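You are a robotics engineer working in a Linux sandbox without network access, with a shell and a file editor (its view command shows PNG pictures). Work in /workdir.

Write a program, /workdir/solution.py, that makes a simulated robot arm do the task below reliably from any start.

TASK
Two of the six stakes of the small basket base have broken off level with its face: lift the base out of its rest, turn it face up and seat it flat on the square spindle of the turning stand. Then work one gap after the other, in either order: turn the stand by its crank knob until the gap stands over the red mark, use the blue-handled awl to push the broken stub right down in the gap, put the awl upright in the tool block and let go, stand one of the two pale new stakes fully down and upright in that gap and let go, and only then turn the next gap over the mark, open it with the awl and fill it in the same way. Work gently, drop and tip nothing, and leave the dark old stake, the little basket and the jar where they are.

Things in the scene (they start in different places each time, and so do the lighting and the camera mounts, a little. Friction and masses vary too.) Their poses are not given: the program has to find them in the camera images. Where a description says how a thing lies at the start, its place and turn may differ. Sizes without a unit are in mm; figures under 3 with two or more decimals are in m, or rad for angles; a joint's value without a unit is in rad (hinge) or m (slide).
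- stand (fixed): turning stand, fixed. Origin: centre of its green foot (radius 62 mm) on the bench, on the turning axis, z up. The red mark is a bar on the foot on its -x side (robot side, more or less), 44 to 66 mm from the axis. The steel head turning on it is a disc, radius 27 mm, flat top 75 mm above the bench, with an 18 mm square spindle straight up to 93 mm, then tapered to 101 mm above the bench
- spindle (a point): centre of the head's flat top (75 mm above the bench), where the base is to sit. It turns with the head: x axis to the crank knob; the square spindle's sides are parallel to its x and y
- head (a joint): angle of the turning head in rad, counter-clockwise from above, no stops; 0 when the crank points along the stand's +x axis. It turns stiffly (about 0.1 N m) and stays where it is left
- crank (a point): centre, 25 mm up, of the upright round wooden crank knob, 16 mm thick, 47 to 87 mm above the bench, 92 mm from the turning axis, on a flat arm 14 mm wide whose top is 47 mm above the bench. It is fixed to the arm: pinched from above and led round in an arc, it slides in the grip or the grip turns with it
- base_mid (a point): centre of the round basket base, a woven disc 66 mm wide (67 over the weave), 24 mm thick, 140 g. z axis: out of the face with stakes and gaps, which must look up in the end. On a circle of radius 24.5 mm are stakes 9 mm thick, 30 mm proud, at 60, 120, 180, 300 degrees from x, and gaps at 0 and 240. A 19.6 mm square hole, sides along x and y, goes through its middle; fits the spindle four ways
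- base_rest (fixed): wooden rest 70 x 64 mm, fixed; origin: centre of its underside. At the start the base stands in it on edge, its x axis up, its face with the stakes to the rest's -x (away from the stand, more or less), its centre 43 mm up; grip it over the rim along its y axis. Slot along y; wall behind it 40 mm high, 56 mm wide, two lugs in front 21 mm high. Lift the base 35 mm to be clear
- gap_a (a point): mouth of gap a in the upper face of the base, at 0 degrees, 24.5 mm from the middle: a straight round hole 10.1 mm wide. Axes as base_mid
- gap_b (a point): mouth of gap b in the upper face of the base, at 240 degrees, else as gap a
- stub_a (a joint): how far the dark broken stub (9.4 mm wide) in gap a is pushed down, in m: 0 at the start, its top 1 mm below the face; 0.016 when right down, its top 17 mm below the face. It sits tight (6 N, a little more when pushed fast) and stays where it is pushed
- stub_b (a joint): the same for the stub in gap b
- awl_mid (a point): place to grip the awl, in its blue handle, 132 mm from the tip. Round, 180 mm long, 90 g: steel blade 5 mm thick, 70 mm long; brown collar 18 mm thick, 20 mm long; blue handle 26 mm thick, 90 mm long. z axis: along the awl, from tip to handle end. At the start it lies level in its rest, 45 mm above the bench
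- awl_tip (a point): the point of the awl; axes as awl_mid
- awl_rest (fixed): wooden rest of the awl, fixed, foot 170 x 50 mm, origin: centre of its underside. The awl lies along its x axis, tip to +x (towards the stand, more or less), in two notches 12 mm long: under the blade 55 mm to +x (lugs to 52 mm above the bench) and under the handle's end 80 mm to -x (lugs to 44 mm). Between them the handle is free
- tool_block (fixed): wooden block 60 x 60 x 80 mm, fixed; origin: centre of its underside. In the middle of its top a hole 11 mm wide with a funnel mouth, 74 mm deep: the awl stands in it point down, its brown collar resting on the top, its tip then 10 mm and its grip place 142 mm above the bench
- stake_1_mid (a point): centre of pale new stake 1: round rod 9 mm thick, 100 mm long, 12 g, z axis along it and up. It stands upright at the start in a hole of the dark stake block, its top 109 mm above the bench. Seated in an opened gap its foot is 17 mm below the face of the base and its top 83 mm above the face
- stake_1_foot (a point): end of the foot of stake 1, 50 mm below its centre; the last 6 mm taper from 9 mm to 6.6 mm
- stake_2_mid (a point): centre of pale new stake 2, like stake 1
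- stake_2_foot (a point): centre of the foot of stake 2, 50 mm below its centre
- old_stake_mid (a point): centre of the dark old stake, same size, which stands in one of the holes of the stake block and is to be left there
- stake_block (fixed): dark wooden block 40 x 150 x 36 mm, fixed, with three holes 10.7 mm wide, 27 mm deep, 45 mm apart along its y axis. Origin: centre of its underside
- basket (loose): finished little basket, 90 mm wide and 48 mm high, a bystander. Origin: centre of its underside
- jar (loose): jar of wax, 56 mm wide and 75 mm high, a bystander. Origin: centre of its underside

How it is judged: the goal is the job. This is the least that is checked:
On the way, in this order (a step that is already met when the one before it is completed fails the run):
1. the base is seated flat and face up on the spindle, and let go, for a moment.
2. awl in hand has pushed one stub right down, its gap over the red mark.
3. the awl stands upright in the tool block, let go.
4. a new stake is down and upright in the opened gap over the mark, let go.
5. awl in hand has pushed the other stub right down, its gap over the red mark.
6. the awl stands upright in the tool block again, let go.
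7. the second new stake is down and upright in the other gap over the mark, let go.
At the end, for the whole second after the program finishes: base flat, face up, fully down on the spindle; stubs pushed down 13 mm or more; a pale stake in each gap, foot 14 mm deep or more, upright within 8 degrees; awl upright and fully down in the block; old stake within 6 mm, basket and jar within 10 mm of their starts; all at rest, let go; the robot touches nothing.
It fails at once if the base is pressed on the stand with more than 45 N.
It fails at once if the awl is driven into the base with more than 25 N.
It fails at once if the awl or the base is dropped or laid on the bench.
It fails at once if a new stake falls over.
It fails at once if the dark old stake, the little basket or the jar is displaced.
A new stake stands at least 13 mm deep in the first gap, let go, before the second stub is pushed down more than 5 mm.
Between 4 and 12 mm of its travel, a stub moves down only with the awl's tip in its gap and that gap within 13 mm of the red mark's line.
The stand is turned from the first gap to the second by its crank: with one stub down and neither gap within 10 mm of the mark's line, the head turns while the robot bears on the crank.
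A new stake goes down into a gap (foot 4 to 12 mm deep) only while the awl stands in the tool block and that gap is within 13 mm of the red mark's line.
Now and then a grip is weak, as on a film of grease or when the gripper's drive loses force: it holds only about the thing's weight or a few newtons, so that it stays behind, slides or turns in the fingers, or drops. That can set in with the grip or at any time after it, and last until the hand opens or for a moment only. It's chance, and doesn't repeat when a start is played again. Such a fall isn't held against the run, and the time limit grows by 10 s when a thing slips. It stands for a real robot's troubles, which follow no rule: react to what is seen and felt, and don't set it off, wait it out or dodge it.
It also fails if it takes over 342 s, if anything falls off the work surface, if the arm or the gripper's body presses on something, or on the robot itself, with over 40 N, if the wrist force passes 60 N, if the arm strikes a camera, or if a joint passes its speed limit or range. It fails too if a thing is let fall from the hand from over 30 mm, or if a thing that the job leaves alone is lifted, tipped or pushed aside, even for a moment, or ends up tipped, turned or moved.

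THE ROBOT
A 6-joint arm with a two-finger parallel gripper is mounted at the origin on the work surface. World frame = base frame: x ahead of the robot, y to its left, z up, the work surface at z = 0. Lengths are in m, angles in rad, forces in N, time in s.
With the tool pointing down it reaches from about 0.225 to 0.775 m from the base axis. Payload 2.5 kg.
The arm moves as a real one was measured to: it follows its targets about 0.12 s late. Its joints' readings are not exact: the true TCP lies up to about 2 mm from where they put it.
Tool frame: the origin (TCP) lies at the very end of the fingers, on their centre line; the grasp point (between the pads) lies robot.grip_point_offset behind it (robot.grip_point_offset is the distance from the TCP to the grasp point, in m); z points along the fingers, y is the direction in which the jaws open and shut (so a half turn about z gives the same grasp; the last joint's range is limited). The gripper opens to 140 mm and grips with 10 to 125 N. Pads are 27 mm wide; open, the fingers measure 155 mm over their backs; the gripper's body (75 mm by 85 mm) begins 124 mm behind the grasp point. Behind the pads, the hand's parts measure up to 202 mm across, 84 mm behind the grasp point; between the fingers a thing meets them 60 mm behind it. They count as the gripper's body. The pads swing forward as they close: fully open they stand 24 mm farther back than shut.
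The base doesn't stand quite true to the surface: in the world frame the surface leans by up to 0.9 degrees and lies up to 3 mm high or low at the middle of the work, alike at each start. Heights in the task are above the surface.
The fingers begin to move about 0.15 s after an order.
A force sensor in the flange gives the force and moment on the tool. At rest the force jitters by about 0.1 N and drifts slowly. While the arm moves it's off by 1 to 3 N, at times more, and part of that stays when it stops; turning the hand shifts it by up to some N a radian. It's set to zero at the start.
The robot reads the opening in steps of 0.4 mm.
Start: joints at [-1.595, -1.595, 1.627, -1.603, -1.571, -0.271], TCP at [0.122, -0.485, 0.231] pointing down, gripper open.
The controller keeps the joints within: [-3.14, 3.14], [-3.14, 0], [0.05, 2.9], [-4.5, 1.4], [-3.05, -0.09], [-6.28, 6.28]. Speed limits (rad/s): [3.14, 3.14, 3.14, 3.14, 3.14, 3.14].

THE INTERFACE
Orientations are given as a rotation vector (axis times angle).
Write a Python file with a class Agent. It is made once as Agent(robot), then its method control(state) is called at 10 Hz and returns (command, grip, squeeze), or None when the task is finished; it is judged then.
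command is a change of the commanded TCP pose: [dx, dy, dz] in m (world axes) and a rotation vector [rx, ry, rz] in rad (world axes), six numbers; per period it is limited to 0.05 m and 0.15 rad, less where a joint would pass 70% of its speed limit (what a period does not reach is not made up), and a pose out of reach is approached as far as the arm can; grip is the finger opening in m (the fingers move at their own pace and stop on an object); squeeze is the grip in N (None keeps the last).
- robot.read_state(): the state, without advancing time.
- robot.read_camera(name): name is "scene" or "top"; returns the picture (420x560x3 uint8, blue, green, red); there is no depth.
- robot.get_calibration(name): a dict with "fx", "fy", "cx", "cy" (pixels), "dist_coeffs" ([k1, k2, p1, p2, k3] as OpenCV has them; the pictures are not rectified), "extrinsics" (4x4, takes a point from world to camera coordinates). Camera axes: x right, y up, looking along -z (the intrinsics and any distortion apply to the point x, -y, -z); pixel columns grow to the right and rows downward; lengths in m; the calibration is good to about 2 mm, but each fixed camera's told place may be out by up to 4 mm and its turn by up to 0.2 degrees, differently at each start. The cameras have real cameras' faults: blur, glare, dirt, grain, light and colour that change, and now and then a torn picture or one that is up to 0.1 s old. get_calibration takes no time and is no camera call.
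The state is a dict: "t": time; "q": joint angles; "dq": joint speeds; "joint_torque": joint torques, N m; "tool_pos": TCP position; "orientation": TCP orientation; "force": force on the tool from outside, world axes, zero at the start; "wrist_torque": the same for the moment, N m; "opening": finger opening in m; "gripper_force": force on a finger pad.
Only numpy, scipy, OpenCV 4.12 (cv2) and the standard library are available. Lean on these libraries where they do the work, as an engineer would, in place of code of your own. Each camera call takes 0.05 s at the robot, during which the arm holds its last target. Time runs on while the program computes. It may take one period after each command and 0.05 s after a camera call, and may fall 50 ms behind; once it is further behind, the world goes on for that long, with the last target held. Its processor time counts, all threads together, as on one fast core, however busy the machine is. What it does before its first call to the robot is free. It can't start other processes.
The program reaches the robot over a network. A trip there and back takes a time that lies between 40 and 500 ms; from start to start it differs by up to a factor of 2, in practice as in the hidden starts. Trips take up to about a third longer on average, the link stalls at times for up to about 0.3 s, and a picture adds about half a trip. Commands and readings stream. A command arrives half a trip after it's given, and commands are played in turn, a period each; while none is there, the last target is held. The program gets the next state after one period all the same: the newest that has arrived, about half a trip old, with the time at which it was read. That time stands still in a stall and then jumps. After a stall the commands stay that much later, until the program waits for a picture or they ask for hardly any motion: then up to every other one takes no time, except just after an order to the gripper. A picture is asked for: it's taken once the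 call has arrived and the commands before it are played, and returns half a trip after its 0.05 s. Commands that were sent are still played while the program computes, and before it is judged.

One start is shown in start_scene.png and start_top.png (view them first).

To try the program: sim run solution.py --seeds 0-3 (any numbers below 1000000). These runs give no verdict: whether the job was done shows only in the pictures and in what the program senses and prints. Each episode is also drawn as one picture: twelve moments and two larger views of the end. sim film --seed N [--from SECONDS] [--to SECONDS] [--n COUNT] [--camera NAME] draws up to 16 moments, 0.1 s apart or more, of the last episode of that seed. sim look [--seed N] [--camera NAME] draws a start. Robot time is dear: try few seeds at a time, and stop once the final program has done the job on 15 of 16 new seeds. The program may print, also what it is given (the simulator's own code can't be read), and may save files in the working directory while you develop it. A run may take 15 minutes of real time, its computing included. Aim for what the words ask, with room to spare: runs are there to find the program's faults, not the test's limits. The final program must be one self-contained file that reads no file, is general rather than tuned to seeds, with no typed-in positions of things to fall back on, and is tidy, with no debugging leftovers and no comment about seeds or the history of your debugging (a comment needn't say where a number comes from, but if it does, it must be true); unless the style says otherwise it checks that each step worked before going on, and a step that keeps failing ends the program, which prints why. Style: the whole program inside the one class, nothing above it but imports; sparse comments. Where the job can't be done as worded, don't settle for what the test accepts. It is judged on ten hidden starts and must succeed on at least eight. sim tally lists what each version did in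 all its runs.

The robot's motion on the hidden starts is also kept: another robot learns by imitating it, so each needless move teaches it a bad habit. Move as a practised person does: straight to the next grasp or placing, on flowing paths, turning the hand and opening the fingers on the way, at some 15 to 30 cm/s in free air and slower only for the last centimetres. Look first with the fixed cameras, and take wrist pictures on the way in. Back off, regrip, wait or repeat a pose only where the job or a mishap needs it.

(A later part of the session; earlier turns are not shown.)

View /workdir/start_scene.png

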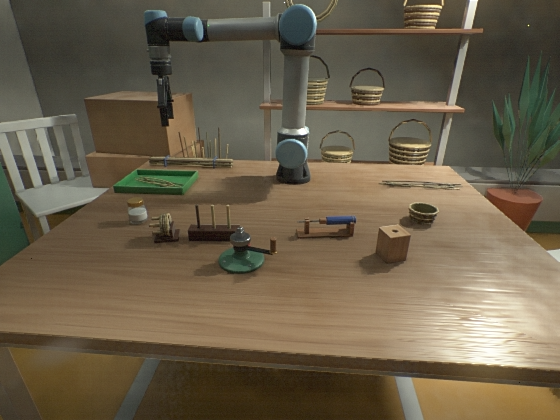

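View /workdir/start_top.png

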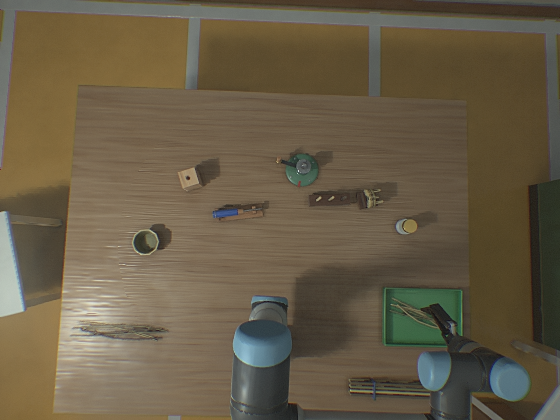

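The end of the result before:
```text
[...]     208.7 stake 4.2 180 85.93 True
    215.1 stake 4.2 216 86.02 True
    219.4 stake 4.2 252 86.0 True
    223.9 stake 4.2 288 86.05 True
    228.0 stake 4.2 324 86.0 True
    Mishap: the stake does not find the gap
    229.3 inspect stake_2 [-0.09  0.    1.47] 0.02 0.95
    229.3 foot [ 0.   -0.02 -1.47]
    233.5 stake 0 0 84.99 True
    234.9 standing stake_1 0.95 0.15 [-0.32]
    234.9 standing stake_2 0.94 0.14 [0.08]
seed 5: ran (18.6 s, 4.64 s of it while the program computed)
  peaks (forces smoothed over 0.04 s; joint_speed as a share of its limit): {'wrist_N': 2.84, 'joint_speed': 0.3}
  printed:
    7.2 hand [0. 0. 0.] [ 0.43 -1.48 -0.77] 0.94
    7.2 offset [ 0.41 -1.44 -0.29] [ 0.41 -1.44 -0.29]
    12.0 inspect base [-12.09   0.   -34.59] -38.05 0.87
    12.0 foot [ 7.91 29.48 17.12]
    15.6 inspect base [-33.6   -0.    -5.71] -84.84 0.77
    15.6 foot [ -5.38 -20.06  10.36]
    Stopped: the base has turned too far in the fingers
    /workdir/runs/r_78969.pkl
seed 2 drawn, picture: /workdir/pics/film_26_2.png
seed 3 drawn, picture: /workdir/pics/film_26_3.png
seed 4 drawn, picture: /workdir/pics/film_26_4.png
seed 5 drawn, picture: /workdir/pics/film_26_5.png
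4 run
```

```bash
cd /workdir; python3 dev/lg.py 78969 8.5-16-2; python3 dev/lg.py 84764 76-79.5-2 80.5-84.6-2 41.8-44-2 48-50; python3 dev/lg.py 86132 23-33-3 75-87-3; cat > dev/sn2.py <<'E'
import pickle,sys,numpy as np,cv2
sys.path.insert(0,'.');sys.path.insert(0,'dev')
from solution import Agent
from off import Fake
t=[]
for arg in sys.argv[1:]:
    r,lo,hi=arg.split('-')
    d=pickle.load(open('runs/r_%s.pkl'%r,'rb')); a=Agent(Fake(d))
    for i,p,v in d['snaps'][1:]:
        if not float(lo)<=v['state']['t']<=float(hi): continue
        u=a.project(v['cams']['scene'],v['things']['stand'][:3,3]+[0,0,140]).round()
        c=cv2.getRectSubPix(p['scene'],(80,90),(u[0],u[1])); c=np.uint8(np.clip(c*(120/c.mean()),0,255)); c=cv2.resize(c,None,fx=6,fy=6,interpolation=cv2.INTER_CUBIC)
        if v['held']:
          for _,vv in a.put(a.hand(v['goal'])@v['in_hand'],a.parts(v['held']))[:5]:
            q=(a.project(v['cams']['scene'],vv[:-1])-(u[0]-39.5,u[1]-44.5)+.5)*6; cv2.polylines(c,[cv2.convexHull(np.int32(q))],True,(0,0,255),1)
        cv2.putText(c,'%s %.1f'%(r,v['state']['t']),(2,530),0,.6,(0,255,255)); t.append(c)
while len(t)%4: t.append(0*c)
cv2.imwrite('pics/a.png',np.vstack([np.hstack(t[i:i+4]) for i in range(0,len(t),4)]))
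E
python3 dev/sn2.py 78969-10-20 217-57-70 84764-43-46 84764-58-60 84764-79-81 84764-234-240
```

View /workdir/pics/a.png

```text

8.7 [ 578.3 -300.7   40. ] [ 575.  -310.3   50.1] F [ 0.9 -3.6  0.1] T [-139.   42.  -21.] 86.9 0.0
8.9 [ 578.3 -300.7   40. ] [ 577.7 -302.1   41.6] F [ 0.7 -3.6  0.5] T [-140.   42.  -23.] 86.9 0.0
9.1 [ 578.3 -300.7   42.8] [ 578.3 -300.7   40.1] F [-3.7 -4.2  9.9] T [75. 39. 43.] 65.3 20.0
9.3 [ 578.3 -300.7   62.7] [ 578.3 -300.7   40.2] F [ 0.4 -4.   1.6] T [-121.   34.  -22.] 65.3 19.0
9.5 [ 578.6 -299.9   86.5] [ 578.1 -300.6   46.3] F [-0.2 -3.8 -1. ] T [-167.   55.  -18.] 65.3 18.9
9.7 [ 585.4 -282.7  114.6] [ 578.1 -300.6   57.1] F [ 0.4 -3.8 -1.5] T [-178.   58.  -18.] 65.3 18.9
9.9 [ 598.1 -251.2  137.1] [ 578.5 -300.    81.6] F [-0.5 -4.6 -2.4] T [-191.   63.  -18.] 65.3 18.9
10.1 [ 611.5 -217.7  152.9] [ 583.4 -287.7  107.3] F [-0.3 -5.2 -0.8] T [-178.   56.  -18.] 65.3 18.9
10.3 [ 625.2 -183.6  164.6] [ 595.4 -257.4  132.2] F [ 0.5 -4.  -1.9] T [-132.   34.  -17.] 65.3 18.9
10.5 [ 639.  -149.1  173.1] [ 608.6 -224.1  149.1] F [ 1.1 -2.  -0.8] T [-96.  20. -14.] 65.3 18.9
10.7 [ 652.9 -114.4  178.8] [ 622.1 -190.1  161.4] F [ 0.7 -0.8 -0.7] T [-51.   5.  -7.] 65.3 18.9
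10.9 [666.9 -79.5 180.7] [ 635.9 -155.9  170.6] F [ 1.2 -1.1 -1.2] T [-10.  -8.  -6.] 65.3 18.9
11.1 [680.8 -44.7 177.2] [ 649.7 -121.4  176.8] F [ 2.4  1.3 -1.1] T [ 39. -21.   0.] 65.3 18.9
11.3 [692.3 -16.  162.8] [663.7 -86.7 179.6] F [ 1.5  2.2 -3.1] T [ 88. -31.   5.] 65.3 18.9
11.5 [695.2  -8.8 139.9] [676.4 -54.9 177.8] F [ 1.   1.3 -2.1] T [125. -38.   6.] 65.3 18.9
11.7 [695.2  -8.8 129. ] [689.9 -21.5 165.2] F [ 2.7  2.9 -3.3] T [183. -52.  11.] 65.3 18.9
11.9 [695.2  -8.8 129. ] [694.7  -9.3 143.7] F [ 2.3  1.5 -3.6] T [189. -53.  10.] 65.3 18.9
13.3 [694.6 -11.1 130.1] [695.1  -8.7 128.8] F [ 1.9  1.9 -4.1] T [182. -48.  11.] 65.3 18.9
13.5 [693.6 -14.6 131.7] [695.   -9.1 129. ] F [ 1.8  1.9 -4. ] T [184. -47.  10.] 65.3 18.9
13.7 [692.7 -18.2 133.3] [694.3 -11.6 130.1] F [ 1.9  2.2 -4.2] T [193. -50.  12.] 65.3 18.9
13.9 [691.7 -21.7 134.9] [693.3 -15.3 131.7] F [ 1.9  2.  -4.4] T [205. -52.  13.] 65.3 18.9
14.1 [690.8 -25.2 136.5] [692.4 -18.5 133.2] F [ 2.2  2.  -5.4] T [216. -54.  13.] 65.3 18.9
14.3 [689.8 -28.8 138.1] [691.4 -22.2 134.9] F [ 2.4  2.6 -6. ] T [232. -55.  17.] 65.3 18.9
14.5 [688.9 -32.3 139.8] [690.5 -25.7 136.5] F [ 2.1  2.4 -5.6] T [237. -55.  14.] 65.3 18.9
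14.7 [688.  -35.8 141.4] [689.5 -29.4 138.2] F [ 1.8  2.6 -6.3] T [252. -55.  14.] 65.3 18.9
14.9 [687.  -39.4 143. ] [688.6 -32.7 139.7] F [ 2.1  2.5 -5.5] T [252. -58.  16.] 65.3 18.9
15.1 [686.1 -42.9 144.6] [687.7 -36.2 141.4] F [ 1.8  2.8 -6.7] T [262. -57.  15.] 65.3 18.9
15.3 [685.9 -43.4 136.8] [686.8 -39.5 142.9] F [ 1.4  2.9 -7. ] T [269. -57.  17.] 65.3 18.9
15.5 [685.9 -43.4 136.8] [686.1 -42.7 142.2] F [ 1.3  2.7 -7. ] T [268. -56.  15.] 65.3 18.9

76.1 [ 627.1 -315.8   98. ] [ 627.2 -311.4  144.1] F [5.  2.5 0.5] T [ -6. -13.   6.] 29.1 0.0
76.3 [ 627.1 -315.8   98. ] [ 627.1 -315.7  120.9] F [4.6 2.4 0.2] T [  6. -14.   6.] 29.1 0.0
77.3 [ 627.1 -315.8  109.5] [ 627.1 -315.8   98.1] F [4.1 3.3 1.4] T [ 11. -10.   6.] 7.1 18.5
77.5 [ 627.1 -315.8  133. ] [ 627.  -315.8  100.8] F [ 4.2  2.9 -0.6] T [  8. -13.   6.] 7.1 18.5
77.7 [ 626.2 -308.7  165.8] [ 627.1 -315.8  116.9] F [ 4.6  3.1 -0.5] T [  8. -14.   6.] 7.1 18.5
77.9 [ 622.  -276.2  208. ] [ 627.  -315.   140.8] F [ 4.7  2.7 -1.3] T [ -2. -14.   6.] 7.1 18.5
78.1 [ 616.2 -230.6  240.8] [ 625.1 -299.7  179. ] F [4.7 1.3 0.6] T [ -9. -15.   6.] 7.1 18.5
78.3 [ 609.8 -180.5  265.9] [ 621.  -266.2  215.4] F [4.3 2.3 0.7] T [  0. -13.   5.] 7.1 18.5
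78.5 [ 603.1 -127.8  284.7] [ 614.9 -217.6  247.7] F [4.5 2.3 0.3] T [  4. -13.   6.] 7.1 18.5
78.7 [596.1 -73.4 297.7] [ 608.4 -166.7  271.1] F [ 4.1  2.2 -1.4] T [  4. -14.   6.] 7.1 18.5
78.9 [589.  -17.8 303.4] [ 601.9 -115.7  287.8] F [ 6.   2.4 -0.2] T [  4. -13.   6.] 7.1 18.5
79.1 [582.   37.6 297. ] [594.4 -56.4 299.9] F [4.9 3.4 0.4] T [  5. -14.   6.] 7.1 18.5
79.3 [577.   76.7 268.6] [587.9  -5.4 302.5] F [4.6 2.  0.9] T [  6. -14.   6.] 7.1 18.5

80.6 [576.2  81.1 201.5] [576.2  81.8 227.3] F [4.5 2.2 0.9] T [  1. -12.   6.] 7.1 18.5
80.8 [576.2  81.  194.8] [576.3  81.2 215.2] F [4.3 2.1 0.3] T [  2. -14.   5.] 7.1 18.5
81.0 [576.2  81.  190.8] [576.1  81.  201.7] F [4.6 3.6 0.4] T [  4. -13.   6.] 8.2 0.8
81.2 [576.2  81.  189.3] [576.2  81.  194. ] F [ 5.6  2.6 -0.5] T [  3. -15.   6.] 6.7 21.9
81.3 [576.2  81.  188.6] [576.2  81.  190.5] F [ 4.7  2.6 -0.1] T [  2. -14.   6.] 6.7 21.9
81.6 [576.2  81.  187.9] [576.2  81.  189.1] F [5.2 2.7 0. ] T [  3. -16.   6.] 6.7 21.9
81.8 [576.2  81.  187.2] [576.2  81.  188.4] F [5.  2.3 0.2] T [  2. -15.   6.] 6.7 21.9
82.0 [576.2  81.  186.5] [576.2  81.  187.7] F [5.1 2.5 0.4] T [  2. -15.   6.] 6.7 21.9
82.2 [576.2  81.  185.8] [576.2  81.  187. ] F [5.  2.4 0.3] T [  2. -15.   6.] 6.7 21.9
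82.4 [576.2  81.  185.1] [576.2  81.  186.3] F [4.9 2.5 0.5] T [  2. -14.   5.] 6.7 21.9
82.5 [576.2  81.  183.5] [576.2  81.  185.8] F [5.1 2.7 0. ] T [  2. -15.   6.] 6.7 21.9
82.8 [576.2  81.  181.9] [576.2  81.  184.8] F [5.1 2.5 0. ] T [  3. -15.   6.] 6.7 21.9
83.0 [576.2  81.  180.3] [576.2  81.  183.4] F [4.9 2.5 0. ] T [  3. -15.   6.] 6.7 21.9
83.2 [576.2  81.  178.7] [576.2  81.  181.9] F [ 5.   2.5 -0.3] T [  3. -14.   6.] 6.7 21.9
83.4 [576.2  81.  175.5] [576.2  81.  180.2] F [ 5.2  2.8 -0.4] T [  3. -14.   6.] 6.7 21.9
83.6 [576.2  81.  172.3] [576.2  81.  178.4] F [5.  2.6 0.4] T [  4. -15.   6.] 6.7 21.9
83.8 [576.2  81.  175. ] [576.3  81.  175.7] F [4.  2.4 8.3] T [ 6. 19.  6.] 6.7 22.7
84.0 [576.1  81.  175. ] [577.3  80.9 174.8] F [ 0.9  2.3 28.3] T [ 17. 133.  10.] 6.7 25.3
84.2 [576.1  81.  175. ] [576.7  81.  175.6] F [4.  2.6 8.9] T [ 9. 36.  8.] 6.7 22.9
84.4 [576.1  81.  179. ] [576.5  80.9 175.7] F [4.8 2.4 7.5] T [5. 9. 7.] 6.7 22.7
84.5 [576.1  81.  182.7] [576.2  80.9 175.9] F [5.2 2.9 0.7] T [  3. -14.   6.] 6.7 22.1

42.7 [ 616.6 -272.1  109.7] [ 616.6 -272.1   98.1] F [0.  0.5 2.1] T [ 4.  8. -1.] 7.1 18.6
42.9 [ 616.6 -272.1  133.3] [ 616.4 -272.   100.4] F [ 0.5 -0.1 -0.8] T [-1. -1. -0.] 7.1 18.5
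43.1 [ 616.2 -268.9  166.2] [ 616.5 -272.1  118.1] F [-0.3  0.1 -0.8] T [-2.  1. -0.] 7.1 18.5
43.3 [ 613.7 -246.9  214.6] [ 616.5 -271.5  142. ] F [ 0.3 -0.5 -2. ] T [-5. -1. -1.] 7.1 18.6
43.5 [ 608.9 -203.8  250.8] [ 615.6 -262.8  183. ] F [ 0.9 -1.3 -0.8] T [-16.  -2.   0.] 8.2 0.9
43.7 [ 603.  -151.3  271. ] [ 613.  -237.5  223. ] F [ 1.5 -0.5  0.3] T [-13.  -1.   0.] 6.7 21.9
44.0 [596.8 -95.8 280.3] [ 607.3 -185.7  258.3] F [ 1.3 -0.1 -0.2] T [-6. -2. -1.] 6.7 21.9

48.1 [576.6  82.6 183.6] [576.5  82.6 186.4] F [0.2 0.7 0.3] T [-4.  1. -1.] 6.7 21.9
48.2 [576.6  82.6 182.8] [576.6  82.6 186. ] F [ 0.3  0.4 -0.1] T [-7.  0.  0.] 6.7 21.9
48.3 [576.6  82.6 182. ] [576.6  82.6 185.2] F [ 0.   0.5 -0.1] T [-5.  1. -1.] 6.7 21.9
48.4 [576.6  82.6 181.2] [576.5  82.6 184.4] F [ 0.1  0.9 -0.1] T [-5.  0. -0.] 6.7 21.9
48.5 [576.6  82.6 180.4] [576.5  82.6 183.6] F [ 1.1  0.5 -0.2] T [-5. -1. -1.] 6.7 21.9
48.6 [576.6  82.6 178.8] [576.5  82.6 182.8] F [0.5 0.6 0.3] T [-5. -1. -1.] 6.7 21.9
48.7 [576.6  82.6 177.2] [576.5  82.6 182. ] F [ 0.5  1.1 -0.2] T [-5. -1. -1.] 6.7 21.9
48.8 [576.6  82.6 175.6] [576.6  82.6 181.2] F [ 0.3  1.  -0.2] T [-4. -0. -1.] 6.7 21.9
48.9 [576.6  82.6 174. ] [576.6  82.6 180.3] F [0.5 0.7 0. ] T [-5. -0. -1.] 6.7 21.9
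49.0 [576.6  82.6 173.6] [576.6  82.6 179. ] F [0.4 0.7 0.6] T [-5.  0. -1.] 6.7 21.9
49.1 [576.6  82.6 173.3] [576.6  82.6 177.3] F [0.4 1.  0.2] T [-4.  1. -0.] 6.7 21.9
49.2 [576.6  82.6 173.1] [576.5  82.6 175.5] F [-0.6  0.6  2.7] T [-2. 10. -1.] 6.7 22.3
49.3 [576.6  82.6 174.5] [576.9  82.5 175.2] F [-1.5  1.  12.8] T [ 8. 66.  1.] 6.7 23.2
49.4 [576.6  82.6 175. ] [577.1  82.6 175. ] F [-1.8  0.7 16.4] T [10. 87.  2.] 6.7 23.6
49.5 [576.6  82.6 175. ] [577.2  82.5 174.9] F [-2.   0.1 18.8] T [ 12. 102.   2.] 6.7 23.9
49.6 [576.6  82.6 175. ] [577.2  82.6 175. ] F [-1.1  0.6 14.7] T [10. 74.  1.] 6.7 23.6
49.7 [576.6  82.6 175. ] [576.9  82.6 175.3] F [-0.2  0.6  7.9] T [ 3. 43.  1.] 6.7 22.8
49.8 [576.6  82.5 177.8] [576.7  82.6 175.2] F [0.5 0.9 0.4] T [-5.  0. -1.] 14.5 0.0
49.9 [576.6  82.3 186.3] [576.6  82.6 175. ] F [0.3 0.7 0.5] T [-5.  1. -1.] 26.1 0.0
50.0 [576.6  82.  198. ] [576.6  82.6 175. ] F [0.4 0.5 0.5] T [-5. -0. -1.] 26.1 0.0

23.3 [415.5 208.9  44.8] [414.2 213.4  49.4] F [-0.7  0.1  0.6] T [130.  40.  -1.] 45.9 0.0
24.2 [415.5 208.9  68.2] [415.5 208.9  45.1] F [ 0.   0.2 -0.2] T [153.  41.   8.] 25.0 20.5
24.5 [424.6 182.5 111.4] [415.6 208.4  65.8] F [-0.1  0.7 -0.7] T [157.  47.  -1.] 25.0 19.8
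24.8 [439.8 138.1 158. ] [423.7 184.9 107.5] F [ 0.   0.8 -1.5] T [134.  36.   1.] 25.0 19.8
25.1 [455.6  92.1 200.5] [436.5 147.6 147.8] F [-0.6  0.2 -0.1] T [81. 15.  1.] 25.0 19.8
25.4 [471.7  45.  239.5] [451.5 103.6 189.5] F [-1.5  0.9 -0.9] T [53. 11.  0.] 25.0 19.8
25.7 [488.3  -3.4 274.4] [468.   55.3 230.6] F [ 0.1 -0.3  0.8] T [-13.  -2.   0.] 25.0 19.8
26.0 [505.4 -53.3 299.6] [484.9   6.1 267.6] F [ 0.2 -0.6 -0.4] T [-70.  -5.   0.] 25.0 19.8
26.3 [513.6 -77.2 282.1] [501.6 -42.1 294.7] F [-0.8 -1.1 -1.8] T [-124.   -7.   -1.] 25.0 19.8
26.6 [513.6 -77.2 270.8] [513.  -75.7 287.9] F [-0.3 -1.8 -2.3] T [-175.   -2.   -1.] 25.0 19.8
27.5 [513.6 -78.8 260.3] [513.5 -77.2 270.7] F [-0.3 -1.2 -1.3] T [-155.   -1.    0.] 25.0 19.8
27.8 [513.6 -79.1 241.4] [513.6 -78.7 261.4] F [-1.2 -1.5 -0.9] T [-146.   -1.    1.] 25.0 19.8
28.1 [513.6 -79.1 232.4] [513.6 -79.  241.6] F [-0.  -0.8 -0.7] T [-148.    0.    0.] 25.0 19.9
28.4 [513.6 -79.1 230. ] [513.6 -79.1 234.5] F [-0.2 -0.8 -0.9] T [-152.    0.    1.] 25.0 19.9
28.7 [513.6 -79.1 229.2] [513.6 -79.1 230.2] F [ 0.4 -1.  -0.9] T [-150.    0.    2.] 25.0 19.9
29.0 [513.6 -79.1 228.5] [513.6 -79.1 229.4] F [ 0.1 -0.8 -1.1] T [-150.    0.    1.] 25.0 19.9
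29.3 [513.6 -79.1 227.8] [513.6 -79.1 228.8] F [-0.2 -1.1  1.2] T [-103.    6.    4.] 25.0 19.9
29.6 [513.6 -79.1 227.1] [513.6 -79.1 228.1] F [-0.5 -1.3  1.2] T [-104.    5.    4.] 25.0 19.7
29.9 [513.6 -79.1 226.4] [513.6 -79.1 227.4] F [-0.8 -1.2  0.8] T [-105.    5.    4.] 25.0 19.5
30.2 [513.6 -79.1 225.6] [513.6 -79.1 226.6] F [-0.7 -0.9  1.1] T [-106.    4.    4.] 25.0 19.3
30.5 [513.6 -79.1 222.3] [513.6 -79.1 225.9] F [-0.6 -0.8  0.8] T [-105.    5.    4.] 25.0 19.0
30.6 [513.6 -79.1 220.1] [513.6 -79.1 225.4] F [-1.1 -1.   1. ] T [-105.    6.    4.] 25.0 18.9
31.1 [513.6 -79.1 242.5] [513.6 -79.1 221.5] F [-0.4 -1.1  0.7] T [-108.    5.    5.] 25.0 17.8
31.4 [516.  -62.5 274.8] [513.5 -79.1 229.6] F [ 0.2 -1.1 -1.9] T [-156.   -2.    1.] 25.0 17.5
31.7 [527.2  15.7 285.6] [514.2 -76.  263.1] F [-0.4 -3.2 -1.2] T [-163.    1.    4.] 25.0 17.5
32.0 [539.4 100.7 286.2] [522.5 -20.6 282. ] F [-0.6 -0.5 -0.9] T [-151.   -0.    1.] 25.0 17.5
32.3 [551.5 185.4 280.4] [534.9  65.7 286.3] F [ 0.3  0.5 -0.3] T [-149.   -0.    1.] 25.0 17.5
32.6 [562.7 263.1 265.4] [547.1 150.5 283.1] F [-0.5 -1.6 -1.5] T [-148.   -0.    1.] 25.0 17.5
32.9 [565.4 282.3 238.5] [558.7 231.5 272.8] F [-0.4 -1.  -1.2] T [-141.   -1.   -0.] 25.0 17.5

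75.1 [565.4 284.  140. ] [565.4 278.8 145.2] F [-1.5  1.1  0.7] T [-139.   -1.   -0.] 45.9 0.0
76.0 [565.4 284.  163.2] [565.4 284.  140.4] F [-2.8 -0.1 -0.5] T [-161.   -1.   -2.] 25.0 20.7
76.3 [565.4 284.  198.4] [565.4 284.  160.7] F [-1.8  0.4 -0.3] T [-156.   -0.   -1.] 25.0 20.7
76.6 [564.5 277.5 233.7] [565.5 284.  194.7] F [-2.3  0.3  0.6] T [-156.   -1.   -1.] 25.0 20.7
76.9 [555.  210.1 261.3] [564.6 278.  229.8] F [-2.4  2.  -0.8] T [-137.   -1.   -3.] 25.0 20.7
77.2 [543.4 128.1 280.4] [556.8 219.9 257.6] F [-2.   1.5  0.7] T [-152.   -1.    1.] 25.0 20.7
77.5 [531.6  44.8 293.4] [545.1 136.3 278.3] F [-1.5  1.6 -0.5] T [-154.   -1.    0.] 25.0 20.7
77.8 [519.8 -38.2 298.8] [533.3  53.2 292. ] F [-1.2  1.4 -0.8] T [-154.   -0.    1.] 25.0 20.7
78.1 [514.1 -78.8 282.2] [521.6 -29.4 298.2] F [-0.9  0.1 -1.3] T [-159.   -0.    0.] 25.0 20.7
78.4 [514.1 -78.8 271. ] [514.7 -75.8 286.4] F [-2.  -0.2 -0.7] T [-170.    1.    2.] 25.4 8.4
79.3 [515.1 -71.6 279.6] [514.1 -78.8 271. ] F [-2.1  0.9 -0.1] T [-156.   -2.    0.] 25.7 8.1
79.6 [523.6 -11.6 290.8] [515.1 -72.  278.4] F [-2.4 -0.4 -0.1] T [-169.    1.   -0.] 25.7 8.1
79.9 [535.7  73.8 291.3] [523.3 -16.9 289.9] F [-2.6 -0.  -1.5] T [-159.    1.   -1.] 25.7 8.1
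80.2 [547.8 159.  285.1] [534.3  60.1 291.4] F [-2.6 -0.3 -1. ] T [-155.   -1.   -1.] 25.7 8.1
80.5 [559.6 242.7 271.1] [547.1 149.9 285.6] F [-1.5 -0.5  0.1] T [-154.   -1.   -1.] 25.7 8.1
80.8 [565.4 283.4 245.4] [558.6 231.3 273. ] F [-2.5  1.2 -0.2] T [-147.   -2.   -1.] 25.7 8.1
81.1 [565.4 283.4 233.9] [564.9 280.5 249.3] F [-1.3  1.3  0.3] T [-149.   -2.   -3.] 25.7 8.1
81.7 [565.4 284.2 224.5] [565.4 283.3 233.8] F [-1.8  0.8 -0.3] T [-156.   -1.   -0.] 25.7 8.1
82.0 [565.4 284.3 213.9] [565.4 284.  226.9] F [-2.1  0.7 -0.4] T [-161.   -1.   -1.] 25.7 8.1
82.3 [565.4 284.3 206.4] [565.4 284.3 214.8] F [-2.3  0.3  0.3] T [-161.   -1.   -1.] 25.7 8.1
82.6 [565.4 284.3 198.9] [565.4 284.3 207.3] F [-1.5  0.5 -0.3] T [-161.   -0.   -1.] 25.7 8.1
82.9 [565.4 284.3 176.9] [565.4 284.3 199.6] F [-2.5  1.2  0.1] T [-156.   -2.   -1.] 25.7 8.1
83.2 [565.4 284.3 152.9] [565.4 284.3 179.9] F [-1.9  1.1 -0.2] T [-162.   -2.   -0.] 25.7 8.1
83.5 [565.4 284.3 146. ] [565.4 284.3 157.4] F [-1.3  1.  -0.5] T [-167.   -1.   -0.] 25.7 8.1
83.8 [565.4 284.3 144.8] [565.3 284.3 146.3] F [-2.7  1.1 -0.1] T [-162.   -2.   -0.] 25.7 8.1
84.1 [565.4 284.3 144. ] [565.4 284.3 144.9] F [-2.   0.7  0.2] T [-162.   -1.   -1.] 25.7 8.1
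84.4 [565.4 284.3 142.8] [565.4 284.3 144.2] F [-2.4  0.3  0.3] T [-151.    1.    0.] 25.7 8.1
84.7 [565.4 284.3 141.6] [565.4 284.4 143.2] F [-2.3  0.3  1.1] T [-128.    9.    8.] 25.7 8.0
85.0 [565.4 284.3 140.4] [565.4 284.4 142. ] F [-2.4  0.6  0.8] T [-129.   10.    9.] 25.7 8.0
85.3 [565.4 284.3 139.2] [565.4 284.4 140.8] F [-2.4  0.9  1.2] T [-131.    8.    9.] 25.7 7.9
85.6 [565.4 284.3 138.9] [565.4 284.3 139.6] F [-2.8  0.4  0.9] T [-130.    7.    6.] 25.7 7.9
85.9 [565.4 284.3 138.9] [565.4 284.3 139. ] F [-2.4  0.8  1.3] T [-130.    8.    7.] 25.7 7.9
86.2 [565.4 284.3 138.9] [565.4 284.4 139. ] F [-2.6  0.6  1.3] T [-131.    9.    8.] 25.7 7.9
86.5 [565.4 275.8 146.8] [565.4 284.3 138.9] F [-2.   0.7  0.6] T [-145.   -0.   -1.] 48.1 0.0
86.8 [565.4 251.4 171.9] [565.3 280.9 142. ] F [-2.1  1.3 -0.4] T [-144.    0.    1.] 48.1 0.0
```

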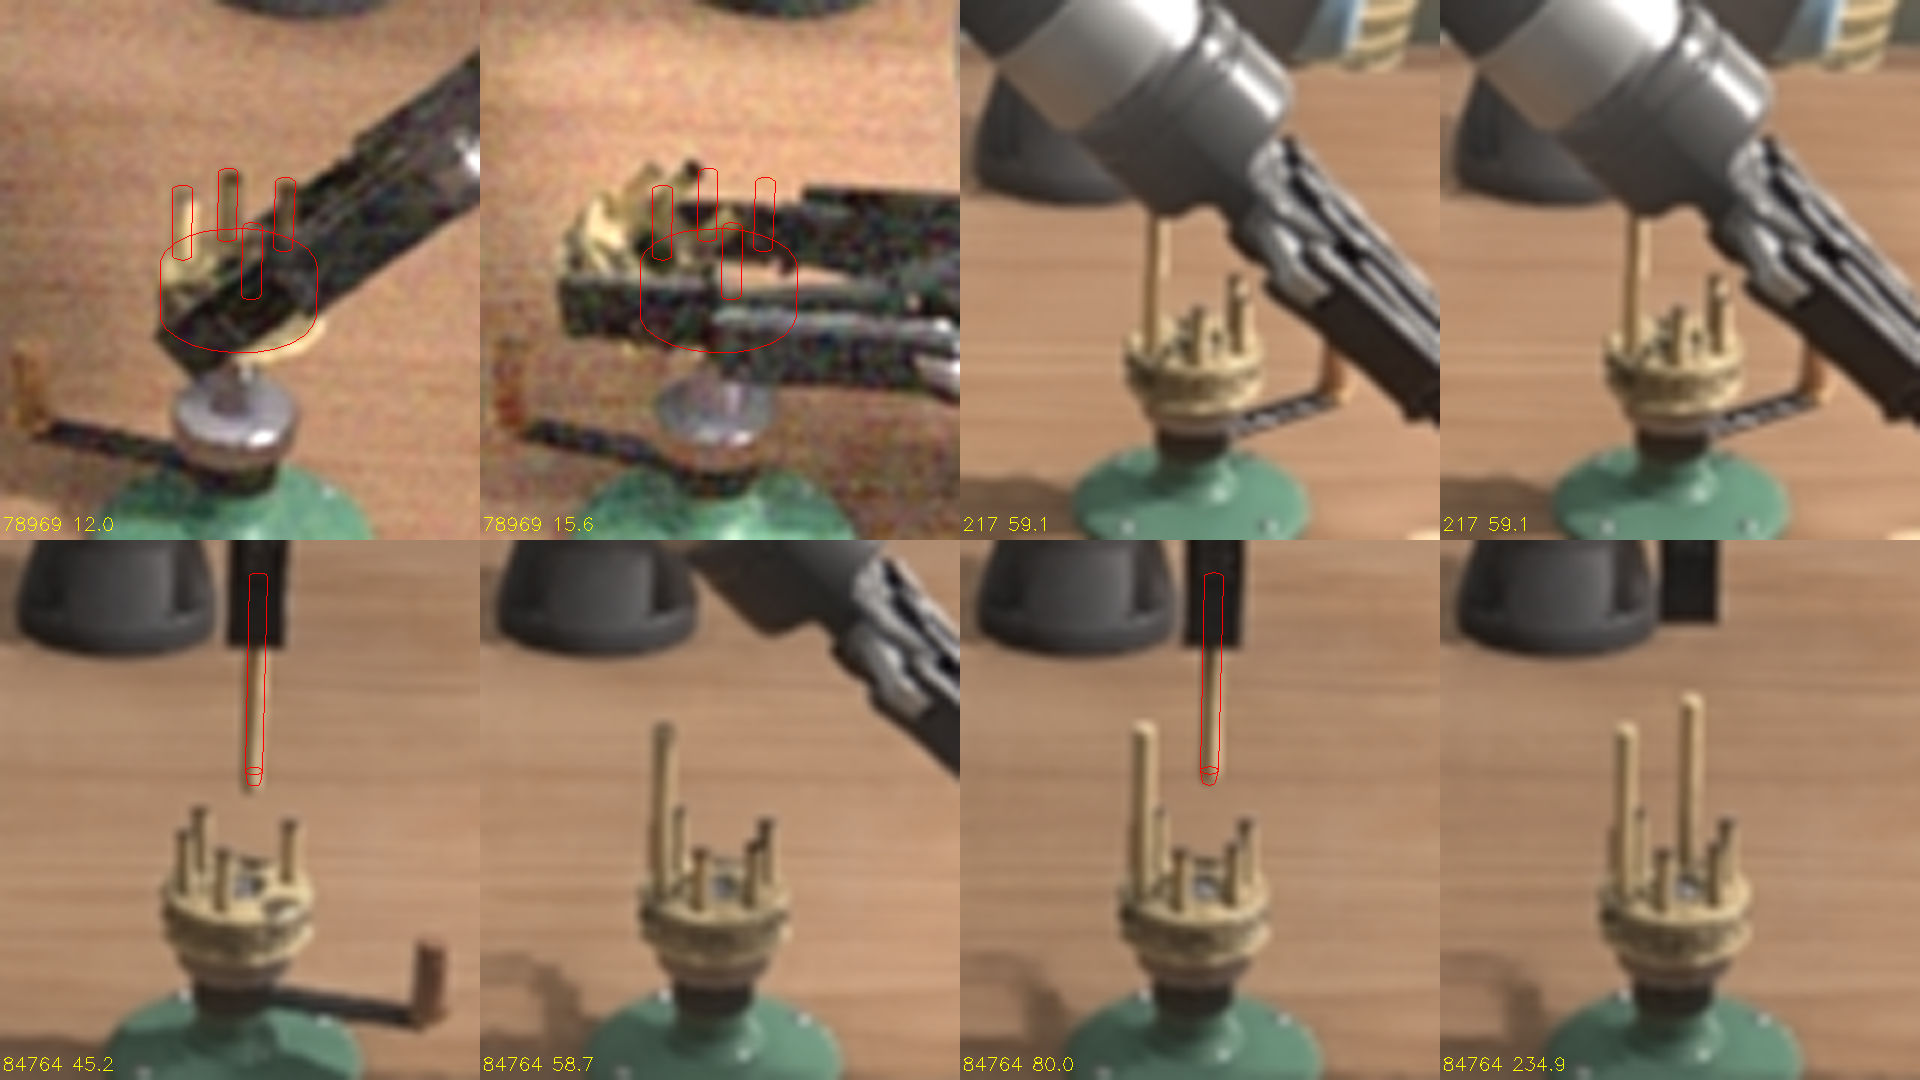

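```bash
cd /workdir; python3 - <<'E'
s=open('solution.py').read()
def R(a,b):
    global s
    assert s.count(a)>=1,a
    s=s.replace(a,b)
def rep(a,b,new):
    global s
    i=s.index(a); j=s.index(b,i); s=s[:i]+new+s[j:]
rep("    def inspect","    def seen_in_holder",'''    def inspect(self, cameras):
        """Measures how the held thing lies in the hand; it can only slide along the pads and turn between them."""
        pics = self.pictures(cameras)
        hand, name = self.hand(self.goal), self.held
        fingers = self.put(hand, self.finger_parts(self.WIDTH[name]))
        neighbours = self.scenery([n for n in self.STAKES if self.stands(n)])
        start = self.find_in_hand(pics["scene"], neighbours)
        room = 1.2 if start is self.in_hand and not self.shaken else 4

        def moved(x):
            return self.pose(x[:3], (0, x[3], 0)) @ start
        views = [(self.cams[n], pic, neighbours if n == "scene" else []) for n, pic in pics.items()]
        x, quality = self.fit(views, lambda x: fingers + self.put(hand @ moved(x), self.parts(name)), np.zeros(4), [1, 1, 1, 0.015],
                              [room, 1.5 if len(views) > 1 else 0.05, room, 0.02 * room], 5 if room < 2 else 8)
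        found = moved(x)
        change = found @ np.linalg.inv(self.in_hand)
        self.note("inspect", name, change[:3, 3], np.degrees(np.arctan2(change[0, 2], change[2, 2])), quality, "foot", (hand @ found - hand @ self.in_hand)[:3, 3], room)
        if name in self.STAKES and room < 2:
            found[0, 3] = (found[0, 3] + self.in_hand[0, 3]) / 2
        if len(views) > 1 and room < 2:
            self.correct_arm([hand[:3, 1]], [x[1]], 0.7)
            found[1, 3] -= x[1]
        self.in_hand, self.shaken = found, False

    def find_in_hand(self, pic, masked):
        """The pose in the hand that covers most of the held thing's hue; the known pose unless another is clearly better."""
        cam, hand, name = self.cams["scene"], self.hand(self.goal), self.held
        near = "_a" if (np.linalg.inv(cam["T"])[:3, 3] - hand[:3, 3]) @ hand[:3, 1] > 0 else "_b"
        masked = masked + self.put(hand, [p for p in self.finger_parts(self.WIDTH[name]) if p[0].endswith(near)])
        window = (*np.int32(self.project(cam, hand[:3, 3])) - 75, 150, 150)
        votes = self.hue_votes(name, pic, window) * (1 - self.mask(cam, masked, window, 0))
        parts = [p for p in self.parts(name) if name != "awl" or p[0] == "handle"]
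        slides = self.grid((1, 0, 0), (0, 0, 1), 30, 1.5)
        shifts = self.project(cam, self.apply(hand, slides)) - self.project(cam, hand[:3, 3])
        guesses = []
        for turn in np.radians(np.arange(-30, 31, 2.5) if name in self.STAKES else np.arange(-80, 81, 4)):
            T = self.pose(turn=(0, turn, 0)) @ self.in_hand
            drawn = self.put(hand @ T, parts)
            x, y, w, h = box = self.window(cam, drawn, 1)
            outline = cv2.resize(np.float32(self.draw(cam, drawn, box, 3) > 0), (w, h), interpolation=cv2.INTER_AREA)
            sums = cv2.remap(cv2.matchTemplate(votes, outline, cv2.TM_CCORR), np.float32(shifts + (x, y) - window[:2]), None, cv2.INTER_LINEAR)
            if abs(turn) < 1e-6:
                known = sums[len(sums) // 2, len(sums) // 2]
            _, score, _, (j, i) = cv2.minMaxLoc(sums - 0.25 * np.linalg.norm(slides, axis=2) - 12 * abs(turn))
            guesses.append((score, self.pose(slides[i, j]) @ T))
        score, T = max(guesses, key=lambda c: c[0])
        self.note("votes", known, score)
        return T if score > known + 0.12 * abs(known) + 4 else self.in_hand

    def hue_votes(self, name, pic, window):
        """Per pixel, from -1 (bench) to 1 (the thing's own hue, however it is lit); 0 where it cannot tell."""
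        x, y, w, h = window
        patch = self.soft(cv2.getRectSubPix(pic, (w, h), (x + (w - 1) / 2, y + (h - 1) / 2)), 0.5)
        blue, green, red = np.log((patch + 6) / (self.bench_colour(pic) + 6)).transpose(2, 0, 1)
        if name == "awl":
            return np.float32(np.clip((blue - green - 0.42) / 0.15, -1, 1))
        woody = cv2.erode(np.uint8((blue - red < 0.27) & (green - red < 0.22) & (green > -0.9)), np.ones((2, 2))) > 0
        yellow = green - 0.62 * red - 0.38 * blue
        return np.float32(np.clip((yellow - np.median(yellow[woody]) - 0.02) / 0.03, -1, 1) * woody)

    @staticmethod
    def bench_colour(pic):
        return np.median(pic[170:280:4, 150:410:4], axis=(0, 1))

''')
R("pic[150:260:4, 150:410:4].mean((0, 1)) + 1","self.bench_colour(pic) + 1")
rep("    def evidence","    def fit(","")
R("self.trusted, self.missing, self.open_for = False, None","self.shaken, self.missing, self.open_for = False, None")
R("        if self.trusted:\n            yield from self.travel(over(86), 14 * self.UP)\n        else:\n            yield from self.present(over, 105, (\"scene\",))\n",
  "        if self.shaken:\n            yield from self.present(over, 105, (\"scene\",))\n        else:\n            yield from self.travel(over(88), 14 * self.UP)\n")
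R("            yield from self.fetch(\"awl\")\n        hole","            yield from self.fetch(\"awl\")\n            self.shaken = True\n        hole")
R("        self.trusted = False\n        if self.missing","        self.shaken = True\n        if self.missing")
R("self.held, self.trusted, self.leave = name, False,","self.held, self.shaken, self.leave = name, False,")
R("                self.trusted = False\n","                self.shaken = True\n")
R("self.close(18, meanwhile)","self.close(12, meanwhile)")
R("< 0.5 * self.squeeze","< 0.7 * self.squeeze")
rep("    def pictures(self","    @staticmethod\n    def features",'''    def pictures(self, names, count=1):
        """One picture per camera, freed of colour fringes; a grainy one is averaged with more."""
        pics = {}
        for name in names:
            frames = [np.float32(self.robot.read_camera(name)) for _ in range(count)]
            grain = np.median(abs(np.diff(frames[0][170:280, 150:410] @ np.float32([-0.5, 1, -0.5]), 2)))
            self.note("grain", name, grain)
            frames += [np.float32(self.robot.read_camera(name)) for _ in range(count, min(3, 1 + int(grain / 4)))]
            frames = np.array(frames)
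            level = frames.mean((1, 2), keepdims=True)
            frames *= level.mean(0) / level
            pic = np.median(frames, axis=0) if len(frames) > 1 else frames[0]
            centre = self.cams[name]["K"][:2, 2]
            for channel, k in zip((0, 2), self.FRINGE[name]):
                warp = np.c_[(1 + k) * np.eye(2), -k * centre]
                pic[..., channel] = cv2.warpAffine(pic[..., channel], warp, (560, 420), flags=cv2.INTER_CUBIC, borderMode=cv2.BORDER_REPLICATE)
            pics[name] = np.clip(pic, 0, 255)
        return pics

''')
open('solution.py','w').write(s)
d=open('dev/dbg.py').read()
d=d.replace("'seated', 'opening'","'seated', 'shaken', 'opening'").replace("'slides')","'slides', 'grain')")
open('dev/dbg.py','w').write(d)
E
cat > dev/slip.py <<'E'
import pickle,sys,numpy as np,cv2,time
sys.path.insert(0,'.');sys.path.insert(0,'dev')
from solution import Agent
from off import Fake
np.set_printoptions(precision=1,suppress=True,linewidth=220)
rng=np.random.default_rng(0); tiles=[]
for r in sys.argv[1:]:
    d=pickle.load(open('runs/r_%s.pkl'%r,'rb')); a=Agent(Fake(d)); done=set()
    print(r,'grain',{n:[round(float(np.median(abs(np.diff(np.float32(im)[170:280,150:410]@np.float32([-.5,1,-.5]),2)))),1) for _,m,im in d['pics'] if m==n][:10:3] for n in('top','scene')})
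    for i,p,v in d['snaps'][1:]:
        p={n:np.float32(p[n]) for n in p}; a.pictures=lambda *k:p
        key=(v['held'],len(v.get('gaps',[])))
        if v['held'] and key not in done:
            done.add(key)
            def run(P):
                a.__dict__.update(pickle.loads(pickle.dumps(v))); a.shaken=False; a.in_hand=P@a.in_hand; N={}; a.note=lambda k,*x:N.__setitem__(k,x); a.inspect(tuple(p)); return N,a.in_hand
            t=time.time(); N,T0=run(np.eye(4)); t=time.time()-t; errs=[]
            w=(*np.int32(a.project(a.cams['scene'],v['goal'][:3]))-(30,30),60,80)
            tiles.append(cv2.resize(np.hstack([np.clip(p['scene'][w[1]:w[1]+80,w[0]:w[0]+60],0,255),np.dstack([a.hue_votes(v['held'],p['scene'],w)*127+128]*3)]).astype('u1'),None,fx=3,fy=3,interpolation=cv2.INTER_NEAREST))
            for k in range(6):
                m=(4,4,8,8,16,16)[k]; P=a.pose((rng.normal()*m*.6,0,rng.normal()*m*.7),(0,rng.normal()*m*(.005 if v['held'][0]=='s' else .02),0))
                _,T=run(P); errs.append(np.linalg.norm((T-T0)[:3,3]) + 30*np.linalg.norm((T-T0)[:3,2]))
            I=N['inspect']; print('  %.1f'%v['state']['t'],I[0],'az%d'%np.degrees(v['goal'][3]),I[1],'%.1f deg q%.2f'%I[2:4],I[5],I[6],'votes',np.array(N['votes']),'%.2fs'%t,'errs',np.array(errs))
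while len(tiles)%5: tiles.append(0*tiles[0])
cv2.imwrite('pics/a.png',np.vstack([np.hstack(tiles[i:i+5]) for i in range(0,len(tiles),5)]))
E
OMP_NUM_THREADS=1 python3 dev/slip.py 86132 217 84764 78969
```

View /workdir/pics/a.png

```text
86132 grain {'top': [3.0, 3.0, 2.5, 3.0], 'scene': [0.5, 0.5, 0.5, 0.5]}
  10.8 base az98 [-0.4 -0.  -0.6] -0.0 deg q0.94 [-0.1  0.7  0.1] 1.2 votes [151.3 152.4] 0.10s errs [1.  0.4 0.3 0.4 0.3 0.2]
  26.8 awl az90 [-1.   0.1  1.8] -1.7 deg q0.96 [-0.1  5.8 -0.5] 1.2 votes [118.6 124.8] 0.09s errs [0.3 0.2 0.2 0.2 0.2 0.2]
  61.3 stake_1 az90 [ 0.4  0.  -0.9] 0.7 deg q0.89 [-0.  -1.5  0.9] 1.2 votes [53. 53.] 0.04s errs [0.8 2.7 2.5 8.5 1.7 2.7]
  78.6 awl az270 [ 1.2 -0.1 -0.3] -0.3 deg q0.96 [-0.1 -0.1  1.1] 1.2 votes [117.4 117.8] 0.10s errs [0.5 0.5 0.3 0.6 0.2 0.2]
  110.3 stake_2 az270 [-0.6 -0.  -0.2] -0.3 deg q0.92 [-0.  -1.   0.2] 1.2 votes [49.9 49.9] 0.04s errs [0.7 1.8 9.9 1.  0.7 0.7]
217 grain {'top': [1.0, 1.0, 1.5], 'scene': [0.5, 0.5, 0.5, 0.5]}
  10.6 base az94 [-1. -0.  0.] 0.4 deg q0.92 [-0.1  0.7 -0.7] 1.2 votes [154.4 165.1] 0.10s errs [0.3 1.4 0.4 0.4 0.3 0.5]
  28.3 awl az270 [-0.5  0.2  0.4] -0.3 deg q0.93 [ 0.2 -0.7 -0.7] 1.2 votes [106.2 106.2] 0.09s errs [0.2 0.1 0.3 0.2 0.2 0.2]
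  45.0 stake_1 az270 [ 0.4 -0.  -0.3] -0.6 deg q0.87 [-0.  -0.6  0.3] 1.2 votes [42.7 42.7] 0.04s errs [1.2 1.9 7.1 0.7 1.  1.5]
84764 grain {'top': [1.0, 1.0, 1.0, 1.0], 'scene': [0.5, 0.5, 0.5, 0.5]}
  11.2 base az99 [-1.5 -0.   0.5] 2.0 deg q0.96 [-0.1  0.8 -1.6] 1.2 votes [176.4 186. ] 0.10s errs [0.4 1.  0.5 0.5 0.7 0.4]
  27.2 awl az89 [ 1.3 -0.4  1.3] 0.4 deg q0.95 [ 0.4 -0.9 -1.8] 1.2 votes [130.5 132.6] 0.09s errs [0.4 0.4 0.4 0.4 0.4 0.4]
  45.2 stake_1 az90 [-1.  -0.   1.6] 1.5 deg q0.94 [ 0.  -1.4 -1.5] 1.2 votes [48.  48.3] 0.05s errs [3.1 1.1 5.1 3.  3.4 3.3]
  61.7 awl az270 [0.9 0.3 0.1] -0.6 deg q0.95 [ 0.3 -0.7  0.6] 1.2 votes [132.6 152.1] 0.10s errs [0.2 0.2 0.4 0.2 0.3 0.3]
  80.0 stake_2 az270 [ 1.2 -0.  -0.3] -0.8 deg q0.92 [-0.  -0.   0.3] 1.2 votes [48.5 48.5] 0.05s errs [1.3 1.2 0.5 0.5 1.  0.3]
78969 grain {'top': [0.5, 1.0], 'scene': [1.5, 1.5, 1.5]}
  12.0 base az74 [-1.5 -0.   2.6] 2.0 deg q0.54 [-0.2 -0.7 -3. ] 1.2 votes [217.6 233.2] 0.11s errs [5.5 5.4 8.1 5.8 5.4 5.5]
```

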